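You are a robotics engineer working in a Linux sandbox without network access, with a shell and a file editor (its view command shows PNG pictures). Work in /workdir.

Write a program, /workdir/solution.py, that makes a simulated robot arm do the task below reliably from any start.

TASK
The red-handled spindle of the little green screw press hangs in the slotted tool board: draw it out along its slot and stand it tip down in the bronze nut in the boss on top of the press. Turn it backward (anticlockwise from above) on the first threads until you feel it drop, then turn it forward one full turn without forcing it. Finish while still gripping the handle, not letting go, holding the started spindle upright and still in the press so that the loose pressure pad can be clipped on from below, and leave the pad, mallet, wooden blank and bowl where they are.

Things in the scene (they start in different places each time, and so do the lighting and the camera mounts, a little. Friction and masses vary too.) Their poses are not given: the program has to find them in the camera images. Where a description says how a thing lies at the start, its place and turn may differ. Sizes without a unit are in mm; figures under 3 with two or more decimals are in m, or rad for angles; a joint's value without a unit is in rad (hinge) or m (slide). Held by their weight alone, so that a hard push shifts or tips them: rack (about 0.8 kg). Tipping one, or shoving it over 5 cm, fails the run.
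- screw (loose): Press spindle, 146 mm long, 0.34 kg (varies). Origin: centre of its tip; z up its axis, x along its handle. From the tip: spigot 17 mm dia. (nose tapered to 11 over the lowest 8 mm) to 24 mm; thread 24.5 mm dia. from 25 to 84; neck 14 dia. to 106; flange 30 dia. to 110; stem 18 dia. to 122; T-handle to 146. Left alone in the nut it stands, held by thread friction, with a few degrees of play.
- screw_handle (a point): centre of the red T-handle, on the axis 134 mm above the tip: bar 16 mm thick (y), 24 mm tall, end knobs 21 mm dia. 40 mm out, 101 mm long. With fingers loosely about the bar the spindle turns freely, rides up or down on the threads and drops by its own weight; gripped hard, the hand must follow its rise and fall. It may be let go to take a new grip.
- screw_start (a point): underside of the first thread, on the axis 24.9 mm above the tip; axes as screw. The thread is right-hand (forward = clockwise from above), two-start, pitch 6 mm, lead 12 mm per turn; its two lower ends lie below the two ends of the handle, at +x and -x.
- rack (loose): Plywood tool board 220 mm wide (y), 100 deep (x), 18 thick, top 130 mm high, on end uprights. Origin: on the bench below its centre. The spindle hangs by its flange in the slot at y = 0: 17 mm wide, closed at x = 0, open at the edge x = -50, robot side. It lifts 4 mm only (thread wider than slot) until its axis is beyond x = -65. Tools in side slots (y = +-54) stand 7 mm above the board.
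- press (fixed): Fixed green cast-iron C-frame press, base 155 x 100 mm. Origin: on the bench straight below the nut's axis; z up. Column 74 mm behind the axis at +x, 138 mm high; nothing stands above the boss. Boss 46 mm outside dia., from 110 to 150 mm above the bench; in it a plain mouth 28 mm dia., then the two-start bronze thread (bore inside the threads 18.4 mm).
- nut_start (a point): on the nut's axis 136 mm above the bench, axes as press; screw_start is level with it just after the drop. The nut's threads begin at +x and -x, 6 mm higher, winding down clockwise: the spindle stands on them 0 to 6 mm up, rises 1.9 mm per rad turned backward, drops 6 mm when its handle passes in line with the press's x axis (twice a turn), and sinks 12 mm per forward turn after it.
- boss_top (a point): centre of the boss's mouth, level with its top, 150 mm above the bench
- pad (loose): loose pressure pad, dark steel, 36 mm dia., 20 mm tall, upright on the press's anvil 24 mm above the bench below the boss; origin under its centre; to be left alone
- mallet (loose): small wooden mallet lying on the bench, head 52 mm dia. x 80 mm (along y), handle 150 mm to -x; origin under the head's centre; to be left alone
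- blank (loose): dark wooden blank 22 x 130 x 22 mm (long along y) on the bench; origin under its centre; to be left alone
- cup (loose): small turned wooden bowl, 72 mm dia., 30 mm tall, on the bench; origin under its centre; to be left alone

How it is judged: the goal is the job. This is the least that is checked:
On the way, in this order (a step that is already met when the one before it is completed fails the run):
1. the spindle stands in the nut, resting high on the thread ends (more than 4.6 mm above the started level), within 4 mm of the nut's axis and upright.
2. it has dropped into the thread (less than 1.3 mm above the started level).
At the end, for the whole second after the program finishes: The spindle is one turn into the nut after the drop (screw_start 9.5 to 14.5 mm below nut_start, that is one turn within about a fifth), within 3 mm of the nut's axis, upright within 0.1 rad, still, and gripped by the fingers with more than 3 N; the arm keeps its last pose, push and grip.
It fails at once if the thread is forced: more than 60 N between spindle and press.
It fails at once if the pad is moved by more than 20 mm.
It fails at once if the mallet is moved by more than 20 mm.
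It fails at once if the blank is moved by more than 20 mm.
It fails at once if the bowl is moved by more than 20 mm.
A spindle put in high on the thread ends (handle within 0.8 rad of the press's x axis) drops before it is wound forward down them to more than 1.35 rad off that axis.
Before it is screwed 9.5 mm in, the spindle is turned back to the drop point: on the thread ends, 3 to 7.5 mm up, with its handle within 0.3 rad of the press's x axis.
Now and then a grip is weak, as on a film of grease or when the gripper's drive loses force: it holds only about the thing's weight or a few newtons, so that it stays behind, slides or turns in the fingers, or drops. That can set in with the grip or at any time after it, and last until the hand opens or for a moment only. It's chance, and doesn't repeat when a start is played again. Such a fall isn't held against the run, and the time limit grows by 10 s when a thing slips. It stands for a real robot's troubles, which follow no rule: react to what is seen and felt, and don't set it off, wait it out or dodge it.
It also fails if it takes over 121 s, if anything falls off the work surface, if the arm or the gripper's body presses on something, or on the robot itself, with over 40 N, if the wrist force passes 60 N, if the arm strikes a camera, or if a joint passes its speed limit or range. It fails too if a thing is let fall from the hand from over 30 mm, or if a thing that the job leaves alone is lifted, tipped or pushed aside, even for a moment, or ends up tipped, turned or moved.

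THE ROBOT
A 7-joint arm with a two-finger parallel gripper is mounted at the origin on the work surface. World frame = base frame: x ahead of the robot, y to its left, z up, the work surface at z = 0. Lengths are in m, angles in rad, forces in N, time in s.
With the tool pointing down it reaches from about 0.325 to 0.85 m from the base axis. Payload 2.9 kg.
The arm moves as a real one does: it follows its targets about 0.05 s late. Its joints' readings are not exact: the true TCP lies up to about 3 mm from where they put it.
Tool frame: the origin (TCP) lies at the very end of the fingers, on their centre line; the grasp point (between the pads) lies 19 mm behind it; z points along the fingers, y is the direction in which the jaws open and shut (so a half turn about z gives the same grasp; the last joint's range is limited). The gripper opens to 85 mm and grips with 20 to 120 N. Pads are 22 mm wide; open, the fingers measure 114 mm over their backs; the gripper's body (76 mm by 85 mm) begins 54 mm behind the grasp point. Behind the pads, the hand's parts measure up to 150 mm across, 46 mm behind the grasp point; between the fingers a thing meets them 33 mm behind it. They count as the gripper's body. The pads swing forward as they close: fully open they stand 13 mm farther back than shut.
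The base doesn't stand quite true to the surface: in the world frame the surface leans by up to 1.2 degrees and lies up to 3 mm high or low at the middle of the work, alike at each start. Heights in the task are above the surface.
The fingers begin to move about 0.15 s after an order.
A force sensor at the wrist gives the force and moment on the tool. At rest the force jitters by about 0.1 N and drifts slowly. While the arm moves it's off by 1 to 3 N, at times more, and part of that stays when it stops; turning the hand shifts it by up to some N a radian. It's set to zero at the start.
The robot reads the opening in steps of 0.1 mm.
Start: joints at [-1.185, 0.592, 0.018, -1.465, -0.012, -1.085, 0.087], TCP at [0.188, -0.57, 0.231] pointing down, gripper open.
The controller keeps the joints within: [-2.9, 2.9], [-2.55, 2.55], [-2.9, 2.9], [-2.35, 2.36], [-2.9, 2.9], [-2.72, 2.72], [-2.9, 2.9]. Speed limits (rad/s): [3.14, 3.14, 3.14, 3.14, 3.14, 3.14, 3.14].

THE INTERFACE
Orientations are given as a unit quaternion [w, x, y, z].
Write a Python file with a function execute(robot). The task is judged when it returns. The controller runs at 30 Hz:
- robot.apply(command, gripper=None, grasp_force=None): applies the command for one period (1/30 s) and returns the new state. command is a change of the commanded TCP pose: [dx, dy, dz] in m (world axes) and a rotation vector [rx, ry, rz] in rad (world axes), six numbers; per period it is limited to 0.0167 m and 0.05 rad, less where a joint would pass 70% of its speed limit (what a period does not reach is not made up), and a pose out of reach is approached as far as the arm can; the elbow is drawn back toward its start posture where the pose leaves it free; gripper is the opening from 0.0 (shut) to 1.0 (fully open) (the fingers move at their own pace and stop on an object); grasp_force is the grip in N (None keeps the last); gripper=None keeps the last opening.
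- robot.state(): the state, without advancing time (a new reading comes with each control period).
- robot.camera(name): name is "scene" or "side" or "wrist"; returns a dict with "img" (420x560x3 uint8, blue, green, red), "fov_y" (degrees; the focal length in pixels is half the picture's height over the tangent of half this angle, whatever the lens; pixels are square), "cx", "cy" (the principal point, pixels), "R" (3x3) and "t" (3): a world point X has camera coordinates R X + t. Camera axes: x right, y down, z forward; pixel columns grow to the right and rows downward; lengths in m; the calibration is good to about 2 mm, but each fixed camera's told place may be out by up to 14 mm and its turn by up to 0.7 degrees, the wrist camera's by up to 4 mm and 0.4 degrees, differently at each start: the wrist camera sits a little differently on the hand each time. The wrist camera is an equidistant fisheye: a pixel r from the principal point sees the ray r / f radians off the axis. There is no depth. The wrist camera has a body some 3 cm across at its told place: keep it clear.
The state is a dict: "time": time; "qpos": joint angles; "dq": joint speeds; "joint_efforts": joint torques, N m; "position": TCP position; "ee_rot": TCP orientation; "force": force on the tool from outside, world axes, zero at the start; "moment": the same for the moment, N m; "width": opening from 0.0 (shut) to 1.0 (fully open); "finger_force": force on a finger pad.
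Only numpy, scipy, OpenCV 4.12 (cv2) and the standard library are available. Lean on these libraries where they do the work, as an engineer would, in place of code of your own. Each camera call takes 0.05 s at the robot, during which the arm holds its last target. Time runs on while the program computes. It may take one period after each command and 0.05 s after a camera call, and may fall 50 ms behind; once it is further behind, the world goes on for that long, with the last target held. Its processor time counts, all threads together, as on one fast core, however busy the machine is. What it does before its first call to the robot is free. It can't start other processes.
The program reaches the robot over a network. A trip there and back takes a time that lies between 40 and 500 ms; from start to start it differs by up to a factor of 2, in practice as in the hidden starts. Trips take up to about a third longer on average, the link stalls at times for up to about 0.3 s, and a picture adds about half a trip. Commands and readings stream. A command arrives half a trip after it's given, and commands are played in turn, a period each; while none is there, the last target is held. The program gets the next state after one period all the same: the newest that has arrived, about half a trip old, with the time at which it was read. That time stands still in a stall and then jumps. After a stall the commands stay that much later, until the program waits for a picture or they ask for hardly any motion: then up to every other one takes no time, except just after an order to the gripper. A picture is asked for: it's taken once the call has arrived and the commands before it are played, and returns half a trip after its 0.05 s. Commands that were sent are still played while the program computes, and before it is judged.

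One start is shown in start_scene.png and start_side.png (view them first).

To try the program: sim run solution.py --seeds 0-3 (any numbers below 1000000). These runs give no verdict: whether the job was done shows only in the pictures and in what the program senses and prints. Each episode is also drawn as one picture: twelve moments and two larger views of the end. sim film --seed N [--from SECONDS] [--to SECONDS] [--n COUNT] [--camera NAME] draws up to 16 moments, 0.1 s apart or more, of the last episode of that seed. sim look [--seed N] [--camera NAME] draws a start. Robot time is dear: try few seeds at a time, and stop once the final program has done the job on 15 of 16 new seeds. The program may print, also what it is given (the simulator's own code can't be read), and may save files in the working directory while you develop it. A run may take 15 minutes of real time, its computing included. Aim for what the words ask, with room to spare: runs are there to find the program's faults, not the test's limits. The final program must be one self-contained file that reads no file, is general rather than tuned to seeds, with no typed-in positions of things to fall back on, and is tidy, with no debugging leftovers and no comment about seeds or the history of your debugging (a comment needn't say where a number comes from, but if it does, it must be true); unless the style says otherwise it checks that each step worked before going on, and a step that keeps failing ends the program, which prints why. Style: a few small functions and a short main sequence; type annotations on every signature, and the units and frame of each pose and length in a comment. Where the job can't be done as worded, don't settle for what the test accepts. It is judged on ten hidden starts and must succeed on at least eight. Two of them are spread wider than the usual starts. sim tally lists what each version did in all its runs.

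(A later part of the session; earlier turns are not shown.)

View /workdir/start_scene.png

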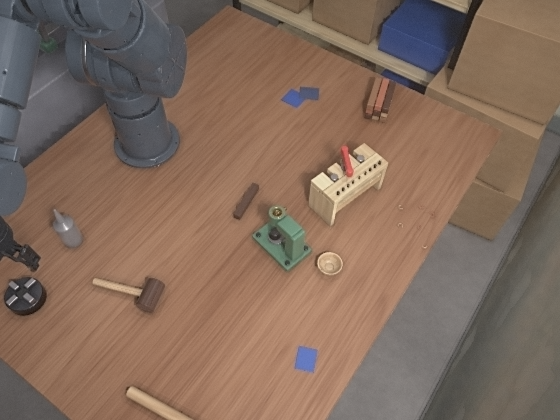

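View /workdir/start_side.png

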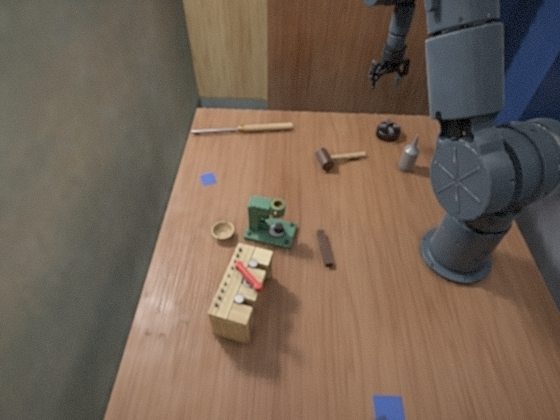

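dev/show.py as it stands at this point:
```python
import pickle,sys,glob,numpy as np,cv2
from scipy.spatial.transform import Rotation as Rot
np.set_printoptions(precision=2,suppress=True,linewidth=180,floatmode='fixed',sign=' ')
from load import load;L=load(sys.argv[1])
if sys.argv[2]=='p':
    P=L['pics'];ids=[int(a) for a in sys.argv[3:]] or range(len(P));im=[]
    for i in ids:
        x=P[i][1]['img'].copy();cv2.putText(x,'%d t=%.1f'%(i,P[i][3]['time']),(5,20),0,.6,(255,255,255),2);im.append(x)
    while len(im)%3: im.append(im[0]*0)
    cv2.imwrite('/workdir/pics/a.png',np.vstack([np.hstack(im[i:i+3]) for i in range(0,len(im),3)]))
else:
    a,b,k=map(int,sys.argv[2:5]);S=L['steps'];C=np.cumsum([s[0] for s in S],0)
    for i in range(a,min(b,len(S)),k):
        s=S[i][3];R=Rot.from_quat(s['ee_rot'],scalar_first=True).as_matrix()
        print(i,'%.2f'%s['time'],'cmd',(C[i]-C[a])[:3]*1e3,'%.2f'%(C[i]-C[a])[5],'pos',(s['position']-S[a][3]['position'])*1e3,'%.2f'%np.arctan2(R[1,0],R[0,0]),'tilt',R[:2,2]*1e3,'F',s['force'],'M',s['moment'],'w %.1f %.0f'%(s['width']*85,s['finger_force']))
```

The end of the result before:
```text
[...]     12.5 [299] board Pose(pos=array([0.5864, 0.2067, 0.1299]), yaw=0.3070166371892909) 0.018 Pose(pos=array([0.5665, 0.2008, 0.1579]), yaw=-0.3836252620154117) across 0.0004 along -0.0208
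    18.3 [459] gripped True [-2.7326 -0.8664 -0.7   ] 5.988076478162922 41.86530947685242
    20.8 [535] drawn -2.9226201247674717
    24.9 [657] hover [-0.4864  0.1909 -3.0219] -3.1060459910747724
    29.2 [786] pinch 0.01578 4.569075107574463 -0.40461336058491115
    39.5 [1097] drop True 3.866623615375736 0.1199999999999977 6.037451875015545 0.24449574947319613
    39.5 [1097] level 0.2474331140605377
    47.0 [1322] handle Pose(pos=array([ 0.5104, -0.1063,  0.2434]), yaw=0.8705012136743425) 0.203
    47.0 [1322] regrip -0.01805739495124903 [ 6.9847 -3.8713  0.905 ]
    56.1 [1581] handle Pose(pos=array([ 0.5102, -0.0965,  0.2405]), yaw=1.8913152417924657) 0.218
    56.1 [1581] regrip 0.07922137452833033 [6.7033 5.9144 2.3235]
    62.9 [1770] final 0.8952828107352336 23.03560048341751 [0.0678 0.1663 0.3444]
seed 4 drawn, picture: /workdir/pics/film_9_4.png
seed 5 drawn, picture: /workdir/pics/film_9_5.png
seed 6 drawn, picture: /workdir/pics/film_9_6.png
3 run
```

```bash
cd /workdir; python3 dev/show.py 4 900 1170 6;echo; python3 dev/show.py 6 880 1110 6; echo; python3 dev/show.py 4 400 540 6; python3 dev/show.py 6 430 545 6
```

```text
900 33.23 cmd [ 0.00  0.00  0.00] 0.00 pos [ 0.00  0.00  0.00] -1.16 tilt [-0.08 -0.02] F [-0.15  0.23 -3.06] M [ 0.12  0.06  0.01] w 15.8 5
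906 33.41 cmd [ 0.00  0.00 -0.80] 0.04 pos [ 0.00  0.00 -0.73] -1.13 tilt [-0.06 -0.02] F [ 0.19  0.46 -3.37] M [ 0.13  0.05 -0.01] w 15.8 5
912 33.62 cmd [ 0.00  0.00 -1.60] 0.08 pos [ 0.02 -0.01 -1.51] -1.09 tilt [ 0.03 -0.06] F [-0.55  0.50 -2.85] M [ 0.13  0.06 -0.01] w 15.8 5
918 33.83 cmd [ 0.00  0.00 -2.40] 0.09 pos [ 0.04 -0.01 -2.27] -1.04 tilt [ 0.16 -0.08] F [ 0.29  0.96 -3.02] M [ 0.13  0.06  0.00] w 15.8 5
924 34.01 cmd [ 0.00  0.00 -3.20] 0.09 pos [ 0.27  0.00 -2.59] -1.03 tilt [ 0.86 -0.14] F [ 0.12  0.20 -3.15] M [ 0.14  0.08  0.01] w 15.8 5
930 34.22 cmd [ 0.00  0.00 -4.00] 0.09 pos [ 0.01 -1.95 -2.33] -1.03 tilt [ 2.15 -2.20] F [ 0.55  0.68 -3.03] M [ 0.27 -0.00  0.01] w 15.8 5
936 34.42 cmd [ 0.00  0.00 -4.80] 0.09 pos [-0.84 -2.13 -1.93] -1.03 tilt [ 3.07 -2.94] F [ 0.25 -0.11 -3.38] M [ 0.06 -0.12  0.01] w 15.8 6
942 34.62 cmd [ 0.00  0.00 -5.60] 0.09 pos [-1.31 -0.60 -4.67] -1.03 tilt [-0.11 -1.60] F [ 0.86 -0.24  6.74] M [-0.14 -0.29  0.01] w 15.8 7
948 34.83 cmd [ 0.00  0.00 -5.60] 0.13 pos [-0.49 -0.83 -4.95] -1.03 tilt [ 0.73 -2.29] F [-0.28  0.50 12.38] M [ 0.07  0.06 -0.00] w 15.8 7
954 35.02 cmd [ 0.00  0.00 -5.59] 0.17 pos [-0.33 -0.96 -5.09] -1.00 tilt [ 1.23 -2.51] F [ 0.11 -0.10 13.09] M [ 0.01  0.02 -0.08] w 15.8 7
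960 35.22 cmd [ 0.00  0.00 -5.58] 0.21 pos [-0.33 -0.97 -5.02] -0.96 tilt [ 1.28 -2.58] F [-0.09 -0.33 13.48] M [-0.07  0.08 -0.09] w 15.8 7
966 35.42 cmd [ 0.00  0.00 -5.56] 0.25 pos [-0.12 -0.44 -5.13] -0.92 tilt [ 1.24 -2.05] F [-1.42 -0.63 13.46] M [-0.21  0.18 -0.07] w 15.8 8
972 35.62 cmd [ 0.00  0.00 -5.47] 0.29 pos [ 0.65  1.13 -5.23] -0.88 tilt [ 1.66 -0.74] F [-0.66 -1.64 15.03] M [-0.63  0.37 -0.05] w 15.8 11
978 35.82 cmd [ 0.00  0.00 -5.34] 0.33 pos [ 1.21  1.77 -5.28] -0.84 tilt [ 1.98 -0.04] F [-0.86 -1.79 16.76] M [-0.57  0.51 -0.10] w 15.8 13
984 36.02 cmd [ 0.00  0.00 -5.05] 0.37 pos [ 1.63  1.55 -5.27] -0.80 tilt [ 2.16 -0.19] F [-1.32 -1.36 19.19] M [-0.43  0.64 -0.11] w 15.8 14
990 36.21 cmd [ 0.00  0.00 -4.68] 0.41 pos [ 2.01  1.50 -5.27] -0.77 tilt [ 2.40 -0.16] F [-1.72 -0.54 20.22] M [-0.39  0.72 -0.11] w 15.8 15
996 36.42 cmd [ 0.00  0.00 -4.19] 0.45 pos [ 2.41  1.40 -5.26] -0.72 tilt [ 2.66 -0.19] F [-2.49 -1.14 21.98] M [-0.38  0.79 -0.12] w 15.8 16
1002 36.62 cmd [ 0.00  0.00 -3.63] 0.49 pos [ 2.80  1.29 -5.26] -0.68 tilt [ 2.95 -0.21] F [-2.65 -0.66 23.39] M [-0.36  0.83 -0.11] w 15.8 17
1008 36.82 cmd [ 0.00  0.00 -3.00] 0.53 pos [ 3.03  1.11 -5.25] -0.64 tilt [ 2.96 -0.33] F [-3.79 -0.56 24.76] M [-0.39  1.03 -0.12] w 15.8 18
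1014 37.02 cmd [ 0.00  0.00 -2.31] 0.57 pos [ 3.30  1.04 -5.29] -0.60 tilt [ 3.08 -0.26] F [-3.33 -0.86 24.45] M [-0.38  1.04 -0.11] w 15.8 18
1020 37.21 cmd [ 0.00  0.00 -1.64] 0.61 pos [ 3.68  1.15 -5.50] -0.56 tilt [ 3.25  0.14] F [-2.79  0.18 23.50] M [-0.28  0.94 -0.02] w 15.8 19
1026 37.27 cmd [ 0.00  0.00 -1.06] 0.65 pos [ 3.62  1.27 -5.51] -0.55 tilt [ 3.11  0.23] F [-4.25 -0.62 22.49] M [-0.40  0.98 -0.04] w 15.8 19
1032 37.62 cmd [ 0.00  0.00 -1.40] 0.66 pos [ 1.16  2.36 -7.16] -0.51 tilt [-1.01  3.41] F [ -1.32  -0.35 -17.40] M [-0.19  0.42 -0.00] w 15.8 8
1038 37.82 cmd [ 0.00  0.00 -2.20] 0.66 pos [ 1.86 -0.03 -1.13] -0.47 tilt [ 5.34 -0.74] F [ 0.34 -0.25 -2.89] M [-0.01  0.00  0.00] w 15.8 5
1044 38.01 cmd [ 0.00  0.00 -3.00] 0.66 pos [ 1.35  0.03 -0.76] -0.45 tilt [ 4.26 -0.32] F [ 0.08  0.01 -3.43] M [ 0.01 -0.01  0.01] w 15.8 5
1050 38.22 cmd [ 0.00  0.00 -3.80] 0.66 pos [ 0.27 -2.37 -0.44] -0.45 tilt [ 3.82 -2.60] F [ 0.58  0.53 -2.94] M [ 0.30 -0.13 -0.00] w 15.8 5
1056 38.42 cmd [ 0.00  0.00 -4.60] 0.66 pos [-0.91 -2.02 -0.29] -0.45 tilt [ 3.14 -3.06] F [ 1.63  0.20 -2.43] M [ 0.09 -0.28  0.01] w 15.8 6
1062 38.62 cmd [ 0.00  0.00 -5.40] 0.66 pos [-2.76 -0.11 -5.01] -0.45 tilt [-5.14 -0.28] F [ 0.71 -0.46 -3.28] M [ 0.08 -0.24  0.01] w 15.8 5
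1068 38.82 cmd [ 0.00  0.00 -6.20] 0.66 pos [-2.70  0.17 -6.16] -0.45 tilt [-6.63  0.28] F [-0.21  0.08 -3.53] M [ 0.03 -0.04  0.01] w 15.8 4
1074 39.02 cmd [ 0.00  0.00 -7.00] 0.66 pos [-2.34  0.14 -6.36] -0.45 tilt [-6.19  0.32] F [-0.49  0.37 -1.54] M [ 0.02  0.08 -0.00] w 15.8 4
1080 39.22 cmd [ 0.00  0.00 -7.80] 0.66 pos [-0.48 -0.16 -6.62] -0.45 tilt [-1.19 -0.41] F [-0.35  0.32  2.78] M [ 0.04  0.14 -0.00] w 15.8 4
1086 39.42 cmd [ 0.00  0.00 -7.80] 0.70 pos [ 0.30 -0.45 -6.89] -0.45 tilt [ 0.96 -1.01] F [-0.45 -0.05  8.16] M [ 0.00  0.15 -0.02] w 15.8 5
1092 39.60 cmd [ 0.00  0.00 -7.80] 0.74 pos [ 0.68 -0.65 -7.15] -0.45 tilt [ 2.00 -1.46] F [-0.02  0.22  9.69] M [-0.01  0.09  0.00] w 15.8 5
1098 39.82 cmd [ 0.00  0.00 -7.80] 0.78 pos [ 0.78 -0.68 -7.44] -0.42 tilt [ 2.21 -1.50] F [-0.39  0.35  8.77] M [-0.10  0.07 -0.05] w 15.8 5
1104 40.02 cmd [ 0.00  0.00 -7.80] 0.82 pos [ 0.89 -0.72 -7.39] -0.38 tilt [ 2.54 -1.57] F [-0.16 -0.17  9.45] M [-0.06  0.10 -0.05] w 15.8 5
1110 40.19 cmd [ 0.00  0.00 -7.80] 0.86 pos [ 1.72  0.86 -7.47] -0.35 tilt [ 3.12 -0.23] F [-0.87 -0.90 11.11] M [-0.46  0.24 -0.06] w 15.8 10
1116 40.42 cmd [ 0.00  0.00 -7.78] 0.90 pos [ 2.58  2.19 -7.54] -0.30 tilt [ 3.65  1.04] F [-1.25 -1.71 14.11] M [-0.70  0.44 -0.08] w 15.8 14
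1122 40.62 cmd [ 0.00  0.00 -7.66] 0.94 pos [ 3.09  1.68 -7.51] -0.26 tilt [ 3.93  0.59] F [-1.21 -1.03 16.34] M [-0.48  0.52 -0.10] w 15.8 13
1128 40.83 cmd [ 0.00  0.00 -7.40] 0.98 pos [ 3.57  1.52 -7.49] -0.22 tilt [ 4.23  0.48] F [-2.10 -1.78 18.24] M [-0.44  0.61 -0.11] w 15.8 13
1134 41.02 cmd [ 0.00  0.00 -7.04] 1.02 pos [ 4.05  1.29 -7.47] -0.18 tilt [ 4.61  0.32] F [-2.41 -1.24 18.94] M [-0.46  0.64 -0.14] w 15.8 13
1140 41.21 cmd [ 0.00  0.00 -6.63] 1.06 pos [ 4.48  1.15 -7.48] -0.15 tilt [ 4.92  0.27] F [-2.73 -1.68 20.39] M [-0.40  0.61 -0.12] w 15.8 13
1146 41.41 cmd [ 0.00  0.00 -6.13] 1.10 pos [ 5.00  1.19 -7.54] -0.11 tilt [ 5.34  0.42] F [-1.94 -1.35 21.95] M [-0.37  0.52 -0.09] w 15.8 13
1152 41.62 cmd [ 0.00  0.00 -5.57] 1.14 pos [ 5.47  1.20 -7.60] -0.06 tilt [ 5.76  0.57] F [-1.60 -1.02 21.89] M [-0.36  0.39 -0.09] w 15.8 12
1158 41.83 cmd [ 0.00  0.00 -5.57] 1.14 pos [ 5.80  1.12 -7.70] -0.02 tilt [ 5.87  0.65] F [-1.71 -0.95 22.75] M [-0.37  0.40 -0.10] w 15.8 12
1164 42.02 cmd [ 0.00  0.00 -5.57] 1.14 pos [ 6.16  1.13 -7.75] 0.02 tilt [ 6.27  0.88] F [-1.36 -1.44 18.63] M [-0.46  0.28 -0.11] w 15.8 11

880 32.33 cmd [ 0.00  0.00  0.00] 0.00 pos [ 0.00  0.00  0.00] -0.90 tilt [-0.02 -0.03] F [-0.49 -0.32 -2.25] M [ 0.04  0.02 -0.02] w 15.8 5
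886 32.55 cmd [ 0.00  0.00 -0.80] 0.04 pos [-0.00  0.01 -0.87] -0.86 tilt [-0.03 -0.03] F [-0.40  0.02 -3.03] M [ 0.05  0.02 -0.01] w 15.8 5
892 32.75 cmd [ 0.00  0.00 -1.60] 0.08 pos [-0.00  0.01 -1.67] -0.82 tilt [-0.03 -0.02] F [-0.51  0.22 -3.34] M [ 0.05  0.02 -0.01] w 15.8 5
898 32.95 cmd [ 0.00  0.00 -2.40] 0.12 pos [ 0.00  0.00 -2.44] -0.78 tilt [ 0.03 -0.04] F [ 0.29  0.83 -3.47] M [ 0.04  0.02 -0.01] w 15.8 5
904 33.15 cmd [ 0.00  0.00 -3.20] 0.16 pos [ 0.01 -0.01 -3.18] -0.74 tilt [ 0.13 -0.06] F [-0.62  0.29 -3.00] M [ 0.04  0.02 -0.03] w 15.8 5
910 33.33 cmd [ 0.00  0.00 -4.00] 0.20 pos [ 0.02 -0.01 -3.83] -0.70 tilt [ 0.28 -0.08] F [-0.74  0.33 -3.04] M [ 0.03  0.04 -0.01] w 15.8 5
916 33.55 cmd [ 0.00  0.00 -4.80] 0.22 pos [ 0.05 -0.01 -4.57] -0.66 tilt [ 0.53 -0.10] F [-0.23  0.55 -3.18] M [ 0.05  0.05 -0.01] w 15.8 5
922 33.75 cmd [ 0.00  0.00 -5.60] 0.22 pos [ 0.09 -0.01 -5.22] -0.62 tilt [ 0.83 -0.11] F [-0.04  0.72 -3.40] M [ 0.04  0.06 -0.00] w 15.8 5
928 33.94 cmd [ 0.00  0.00 -6.40] 0.22 pos [ 0.52 -0.04 -5.26] -0.62 tilt [ 2.08 -0.23] F [-0.44  0.46 -2.68] M [ 0.09  0.16 -0.01] w 15.8 5
934 34.15 cmd [ 0.00  0.00 -7.20] 0.22 pos [-0.23 -2.76 -4.61] -0.62 tilt [ 3.93 -3.75] F [ 0.18  1.47 -3.48] M [ 0.46 -0.05 -0.00] w 15.8 7
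940 34.35 cmd [ 0.00  0.00 -8.00] 0.22 pos [-0.91 -1.10 -7.33] -0.62 tilt [ 0.37 -1.83] F [-0.13  0.32  3.40] M [ 0.03 -0.13 -0.01] w 15.8 6
946 34.53 cmd [ 0.00  0.00 -7.96] 0.26 pos [-0.66 -1.20 -7.88] -0.62 tilt [ 0.72 -2.69] F [  0.46   0.59  14.54] M [ 0.05 -0.16 -0.00] w 15.8 7
952 34.75 cmd [ 0.00  0.00 -7.84] 0.30 pos [-0.74 -1.16 -8.36] -0.60 tilt [ 0.79 -2.66] F [  0.42   0.46  14.30] M [ 0.11 -0.17 -0.09] w 15.8 8
958 34.93 cmd [ 0.00  0.00 -7.74] 0.34 pos [-0.72 -1.14 -8.32] -0.57 tilt [ 0.81 -2.68] F [-0.18  1.02 15.10] M [ 0.10 -0.11 -0.08] w 15.8 8
964 35.14 cmd [ 0.00  0.00 -7.55] 0.38 pos [-0.71 -1.15 -8.27] -0.53 tilt [ 0.87 -2.69] F [  0.08   1.09  16.34] M [ 0.15 -0.07 -0.11] w 15.8 8
970 35.35 cmd [ 0.00  0.00 -7.48] 0.42 pos [-0.44  0.58 -8.91] -0.48 tilt [-0.16 -1.15] F [-0.61 -0.67 10.26] M [-0.22  0.13 -0.08] w 15.8 6
976 35.54 cmd [ 0.00  0.00 -7.48] 0.46 pos [ 0.14  1.49 -9.00] -0.44 tilt [ 0.14 -0.18] F [-0.84 -0.52 12.73] M [-0.27  0.20 -0.09] w 15.8 9
982 35.74 cmd [ 0.00  0.00 -7.42] 0.50 pos [ 0.50  1.51 -9.04] -0.41 tilt [ 0.43  0.72] F [-1.42 -0.90 15.51] M [-0.27  0.30 -0.10] w 15.8 10
988 35.93 cmd [ 0.00  0.00 -7.22] 0.54 pos [ 0.88  1.72 -9.08] -0.37 tilt [ 0.76  1.57] F [-1.26 -1.10 17.88] M [-0.26  0.34 -0.11] w 15.8 11
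994 36.15 cmd [ 0.00  0.00 -6.90] 0.58 pos [ 1.28  1.45 -9.05] -0.32 tilt [ 0.71  0.79] F [-2.32 -0.21 19.46] M [-0.15  0.44 -0.13] w 15.8 11
1000 36.34 cmd [ 0.00  0.00 -6.47] 0.62 pos [ 1.63  1.32 -9.07] -0.29 tilt [ 0.87  0.62] F [-1.62 -0.48 19.84] M [-0.18  0.44 -0.12] w 15.8 11
1006 36.53 cmd [ 0.00  0.00 -6.04] 0.66 pos [ 1.89  1.18 -9.09] -0.25 tilt [ 0.89  0.44] F [-1.78 -0.71 21.04] M [-0.23  0.44 -0.11] w 15.8 11
1012 36.75 cmd [ 0.00  0.00 -5.58] 0.70 pos [ 2.07  0.97 -9.17] -0.20 tilt [ 0.71  0.23] F [-2.68 -0.80 21.02] M [-0.33  0.51 -0.07] w 15.8 11
1018 36.95 cmd [ 0.00  0.00 -5.09] 0.74 pos [ 2.18  0.82 -9.26] -0.16 tilt [ 0.47  0.13] F [-3.28 -0.42 21.04] M [-0.40  0.61 -0.12] w 15.8 11
1024 37.15 cmd [ 0.00  0.00 -4.67] 0.78 pos [ 2.33  1.18 -9.72] -0.12 tilt [-0.07  0.67] F [-2.93 -1.59 19.06] M [-0.33  0.39  0.05] w 15.8 11
1030 37.35 cmd [ 0.00  0.00 -5.27] 0.79 pos [  1.50   2.35 -11.08] -0.08 tilt [-2.50  2.64] F [ 0.17 -0.57 -6.42] M [-0.28 -0.13  0.08] w 15.8 9
1036 37.54 cmd [ 0.00  0.00 -6.07] 0.79 pos [ 2.82  0.62 -6.14] -0.05 tilt [ 6.58  0.15] F [-1.40 -0.15 -2.98] M [-0.05  0.18 -0.04] w 15.8 5
1042 37.75 cmd [ 0.00  0.00 -6.87] 0.79 pos [ 1.95  0.90 -6.05] -0.05 tilt [ 4.24  0.48] F [-0.14  0.49 -3.27] M [ 0.08 -0.01 -0.01] w 15.8 4
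1048 37.94 cmd [ 0.00  0.00 -7.67] 0.79 pos [ 0.12 -3.07 -5.46] -0.06 tilt [ 3.92 -3.08] F [ 0.29  1.69 -3.72] M [ 0.61 -0.23 -0.01] w 15.8 10
1054 38.14 cmd [ 0.00  0.00 -8.47] 0.79 pos [-0.60 -1.49 -5.57] -0.05 tilt [ 3.55 -2.20] F [ 0.28  1.03 -2.92] M [ 0.17 -0.24 -0.01] w 15.8 6
1060 38.35 cmd [ 0.00  0.00 -9.27] 0.79 pos [-2.23 -0.20 -9.29] -0.05 tilt [-3.98 -0.44] F [-0.26  0.09 -0.14] M [ 0.14 -0.14  0.04] w 15.8 5
1066 38.54 cmd [  0.00   0.00 -10.07] 0.79 pos [ -3.61   0.33 -11.20] -0.05 tilt [-8.09  0.67] F [-0.23  0.46 -4.17] M [ 0.02 -0.11 -0.02] w 15.8 4
1072 38.75 cmd [  0.00   0.00 -10.87] 0.79 pos [ -3.87   0.38 -12.15] -0.05 tilt [-8.74  0.86] F [-0.87 -0.02 -3.67] M [ 0.07  0.16 -0.02] w 15.8 4
1078 38.95 cmd [  0.00   0.00 -11.67] 0.79 pos [ -1.18   0.10 -12.02] -0.05 tilt [-2.75  0.20] F [-0.89  0.40 -3.57] M [ 0.05  0.15 -0.03] w 15.8 4
1084 39.14 cmd [  0.00   0.00 -12.47] 0.79 pos [ -0.51   0.00 -12.62] -0.05 tilt [-1.16  0.01] F [-1.26  0.39 -3.01] M [ 0.01  0.16 -0.02] w 15.8 4
1090 39.35 cmd [  0.00   0.00 -13.27] 0.79 pos [ -0.16  -0.01 -13.36] -0.05 tilt [-0.40 -0.06] F [-1.00  0.18 -2.24] M [ 0.03  0.19 -0.02] w 15.8 4
1096 39.54 cmd [  0.00   0.00 -14.07] 0.79 pos [  0.34  -0.15 -13.59] -0.05 tilt [ 0.92 -0.39] F [-1.46  0.46  2.93] M [ 0.13  0.24 -0.03] w 15.8 5
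1102 39.74 cmd [  0.00   0.00 -14.07] 0.79 pos [  0.87  -0.38 -13.84] -0.05 tilt [ 2.27 -0.87] F [-1.88  0.42  9.35] M [ 0.17  0.25 -0.02] w 15.8 6
1108 39.94 cmd [  0.00   0.00 -14.07] 0.79 pos [  1.19  -0.51 -13.97] -0.05 tilt [ 3.09 -1.14] F [-1.55  0.60 11.29] M [ 0.19  0.27 -0.01] w 15.8 6

400 16.56 cmd [ 0.00  0.00  0.00] 0.00 pos [ 0.00  0.00  0.00] -0.04 tilt [ 0.37  0.10] F [ 0.53 -0.17 -0.15] M [ 0.01 -0.02 -0.00] w 85.0 0
406 16.74 cmd [-0.80 -0.05  0.00] 0.00 pos [-0.86 -0.06  0.17] -0.04 tilt [ 0.03 -0.04] F [ 0.60  0.00 -0.15] M [ 0.02 -0.00 -0.00] w 85.0 0
412 16.95 cmd [-1.60 -0.09  0.00] 0.00 pos [-2.09 -0.22  0.19] -0.04 tilt [-1.08 -0.37] F [ 0.28  0.08  0.18] M [-0.00 -0.01  0.02] w 74.0 0
418 17.15 cmd [-2.40 -0.14  0.00] 0.00 pos [-2.28 -0.06  0.19] -0.04 tilt [ 0.58  0.14] F [ 0.22  0.13  0.15] M [ 0.01 -0.00 -0.01] w 45.0 0
424 17.33 cmd [-3.19 -0.18  0.00] 0.00 pos [-3.38 -0.38  0.22] -0.04 tilt [-0.47 -0.58] F [ 0.72 -2.22  1.17] M [-0.28 -0.01  0.01] w 16.2 0
430 17.55 cmd [-3.99 -0.23 -0.25] 0.00 pos [-3.71 -0.34  0.31] -0.04 tilt [ 1.01 -0.20] F [ 1.35 -0.70  0.93] M [-0.17 -0.15  0.00] w 15.0 42
436 17.75 cmd [-4.79 -0.28 -0.55] 0.00 pos [-4.36 -0.14  0.30] -0.04 tilt [ 1.26  0.34] F [ 2.22 -0.08  2.02] M [ 0.02 -0.29 -0.01] w 15.0 42
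442 17.95 cmd [-5.59 -0.32 -0.85] 0.00 pos [-4.87 -0.15  0.27] -0.04 tilt [ 1.93  0.36] F [ 2.70  0.46  5.13] M [ 0.10 -0.46 -0.00] w 15.0 42
448 18.14 cmd [-6.97 -0.40 -0.36] 0.00 pos [-5.24 -0.19  0.25] -0.04 tilt [ 2.84  0.42] F [ 3.16  0.36  7.38] M [ 0.11 -0.58 -0.01] w 15.0 42
454 18.35 cmd [-8.47 -0.49  0.29] 0.00 pos [-6.47 -0.30  0.24] -0.04 tilt [ 2.53  0.36] F [ 2.99 -0.60  5.63] M [ 0.08 -0.53  0.02] w 15.0 42
460 18.55 cmd [-9.97 -0.58  0.94] 0.00 pos [-9.16 -0.45  0.25] -0.04 tilt [-0.03  0.08] F [ 1.37 -0.21  2.30] M [ 0.07 -0.30  0.00] w 15.0 42
466 18.75 cmd [-11.46  -0.66   1.59] 0.00 pos [-11.47  -0.61   0.27] -0.04 tilt [-1.96 -0.21] F [ 0.63  0.08 -1.88] M [ 0.02 -0.07  0.00] w 15.0 41
472 18.95 cmd [-12.48  -0.72   1.70] 0.00 pos [-12.70  -0.72   1.08] -0.04 tilt [-1.37 -0.23] F [ 0.58 -0.27 -2.87] M [-0.00 -0.02  0.00] w 15.0 41
478 19.15 cmd [-17.58  -1.02   1.70] 0.00 pos [-13.14  -0.71   2.01] -0.04 tilt [ 0.01  0.02] F [ 0.72 -0.00 -2.86] M [ 0.01 -0.02  0.02] w 15.0 41
484 19.36 cmd [-24.62  -1.42   1.70] 0.00 pos [-16.74  -1.04   1.49] -0.04 tilt [-0.58 -0.14] F [ 0.30  0.23 -2.50] M [ 0.01 -0.02  0.00] w 15.0 41
490 19.54 cmd [-31.66  -1.83   1.70] 0.00 pos [-23.15  -1.33   2.07] -0.04 tilt [ 0.16  0.00] F [ 0.21  0.59 -3.18] M [ 0.01 -0.01  0.00] w 15.0 41
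496 19.74 cmd [-38.69  -2.23   1.70] 0.00 pos [-30.09  -1.66   2.12] -0.04 tilt [ 0.38  0.09] F [-0.25 -0.48 -3.84] M [ 0.00 -0.01  0.00] w 15.0 41
502 19.95 cmd [-45.73  -2.64   1.70] 0.00 pos [-37.42  -2.14   2.00] -0.04 tilt [ 0.20  0.01] F [ 0.62  0.04 -3.55] M [ 0.02 -0.01 -0.01] w 15.0 41
508 20.15 cmd [-52.77  -3.05   1.70] 0.00 pos [-44.44  -2.55   2.00] -0.04 tilt [ 0.24  0.02] F [ 0.85  0.68 -2.43] M [ 0.02 -0.01  0.01] w 15.0 41
514 20.35 cmd [-59.41  -3.43   1.70] 0.00 pos [-51.48  -2.96   1.99] -0.04 tilt [ 0.23  0.02] F [ 0.29  0.11 -2.30] M [ 0.02 -0.01  0.01] w 15.0 41
520 20.55 cmd [-62.10  -3.59   1.70] 0.00 pos [-58.50  -3.36   2.00] -0.04 tilt [ 0.20  0.02] F [ 0.59 -0.48 -3.07] M [-0.01 -0.01  0.01] w 15.0 41
526 20.76 cmd [-62.15  -3.59   3.99] 0.00 pos [-63.13  -3.57   2.18] -0.04 tilt [ 0.34  0.07] F [ 0.11 -0.28 -3.21] M [ 0.00  0.01 -0.01] w 15.0 41
532 20.95 cmd [-62.15  -3.59  28.84] 0.00 pos [-63.36  -3.69   2.20] -0.04 tilt [ 0.53  0.12] F [ 0.12  0.06 -2.95] M [-0.00  0.00  0.01] w 15.0 41
538 21.15 cmd [-62.15  -3.59  68.84] 0.00 pos [-67.25  -4.68  11.55] -0.04 tilt [-5.67 -0.88] F [-1.68 -0.35 -3.83] M [-0.07  0.22  0.01] w 15.0 41
430 17.34 cmd [ 0.00  0.00  0.00] 0.00 pos [ 0.00  0.00  0.00] -0.39 tilt [-0.75 -0.41] F [-0.61  0.43 -0.18] M [ 0.01  0.02 -0.02] w 75.1 0
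436 17.55 cmd [-0.76 -0.24  0.00] 0.00 pos [-0.56 -0.22 -0.71] -0.39 tilt [-0.50 -0.23] F [-0.02  0.18 -0.70] M [ 0.01  0.02  0.00] w 45.0 0
442 17.75 cmd [-1.53 -0.48  0.00] 0.00 pos [-1.23 -0.71  0.36] -0.39 tilt [-0.11 -0.35] F [-0.98 -0.77  1.22] M [-0.01  0.22 -0.01] w 14.8 41
448 17.94 cmd [-2.29 -0.73 -0.20] 0.00 pos [-1.42 -0.75  0.33] -0.39 tilt [ 1.26  0.29] F [-0.24 -0.20  2.83] M [ 0.02 -0.01 -0.02] w 14.8 42
454 18.15 cmd [-3.05 -0.97 -0.50] 0.00 pos [-1.82 -0.91  0.33] -0.39 tilt [ 1.89  0.57] F [ 1.25  0.50  3.58] M [ 0.20 -0.30 -0.01] w 14.8 42
460 18.34 cmd [-4.04 -1.28 -0.50] 0.00 pos [-2.34 -1.16  0.30] -0.39 tilt [ 2.30  0.68] F [ 1.32  1.16  6.91] M [ 0.33 -0.45 -0.01] w 14.8 42
466 18.54 cmd [-5.47 -1.73  0.10] 0.00 pos [-2.60 -1.29  0.29] -0.39 tilt [ 3.33  1.08] F [ 2.06  1.80  8.07] M [ 0.40 -0.54 -0.00] w 14.8 42
472 18.75 cmd [-6.90 -2.19  0.70] 0.00 pos [-3.66 -1.80  0.29] -0.39 tilt [ 3.16  0.91] F [ 2.30  1.21  6.86] M [ 0.29 -0.52  0.01] w 14.8 42
478 18.95 cmd [-8.32 -2.64  1.30] 0.00 pos [-6.25 -1.85  0.29] -0.38 tilt [ 0.94  0.03] F [ 0.93  0.47  3.93] M [ 0.08 -0.31 -0.02] w 14.8 42
484 19.14 cmd [-9.32 -2.96  1.70] 0.00 pos [-8.28 -1.93  0.30] -0.38 tilt [-0.49 -0.47] F [ 0.45  0.30  1.01] M [ 0.07 -0.27 -0.02] w 14.8 41
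490 19.33 cmd [-11.87  -3.76   1.70] 0.00 pos [-10.35  -2.01   0.36] -0.38 tilt [-2.04 -0.89] F [-0.11  0.14 -2.91] M [ 0.02 -0.02 -0.02] w 14.8 41
496 19.55 cmd [-18.12  -5.74   1.70] 0.00 pos [-11.23  -1.95   1.07] -0.38 tilt [-1.20  0.59] F [ 0.12 -0.01 -3.22] M [ 0.02 -0.02  0.01] w 14.8 41
502 19.75 cmd [-24.75  -7.85   1.70] 0.00 pos [-15.08  -4.17   1.11] -0.38 tilt [-0.78 -0.03] F [ 0.04  0.10 -3.12] M [-0.00  0.01 -0.02] w 14.8 41
508 19.94 cmd [-31.38  -9.95   1.70] 0.00 pos [-21.35  -6.31   1.82] -0.38 tilt [ 0.25  0.14] F [-0.18  0.33 -3.62] M [-0.00  0.03 -0.01] w 14.8 41
514 20.13 cmd [-38.02 -12.05   1.70] 0.00 pos [-27.63  -8.35   1.77] -0.38 tilt [ 0.28  0.13] F [ 0.40  0.07 -2.54] M [ 0.01  0.02 -0.01] w 14.8 41
520 20.34 cmd [-44.65 -14.16   1.70] 0.00 pos [-34.54 -10.61   1.65] -0.38 tilt [ 0.15  0.03] F [-0.80  0.37 -3.64] M [ 0.01 -0.00 -0.01] w 14.8 41
526 20.55 cmd [-50.90 -16.14   1.70] 0.00 pos [-38.80 -11.99   1.66] -0.38 tilt [ 0.89  0.30] F [-0.18 -0.06 -2.35] M [-0.02  0.00  0.00] w 14.8 41
532 20.75 cmd [-53.44 -16.94   1.70] 0.00 pos [-46.27 -14.45   1.55] -0.38 tilt [-0.16 -0.17] F [-0.60 -0.09 -2.78] M [-0.01  0.02 -0.02] w 14.8 41
538 20.93 cmd [-53.49 -16.96   3.99] 0.00 pos [-51.92 -16.11   1.84] -0.38 tilt [ 0.33  0.12] F [-0.44  0.21 -2.85] M [ 0.01  0.05 -0.00] w 14.8 41
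544 21.14 cmd [-53.49 -16.96  28.77] 0.00 pos [-54.53 -16.92   1.83] -0.38 tilt [ 0.39  0.12] F [-0.35 -0.06 -3.35] M [-0.01  0.03 -0.01] w 14.8 41
```

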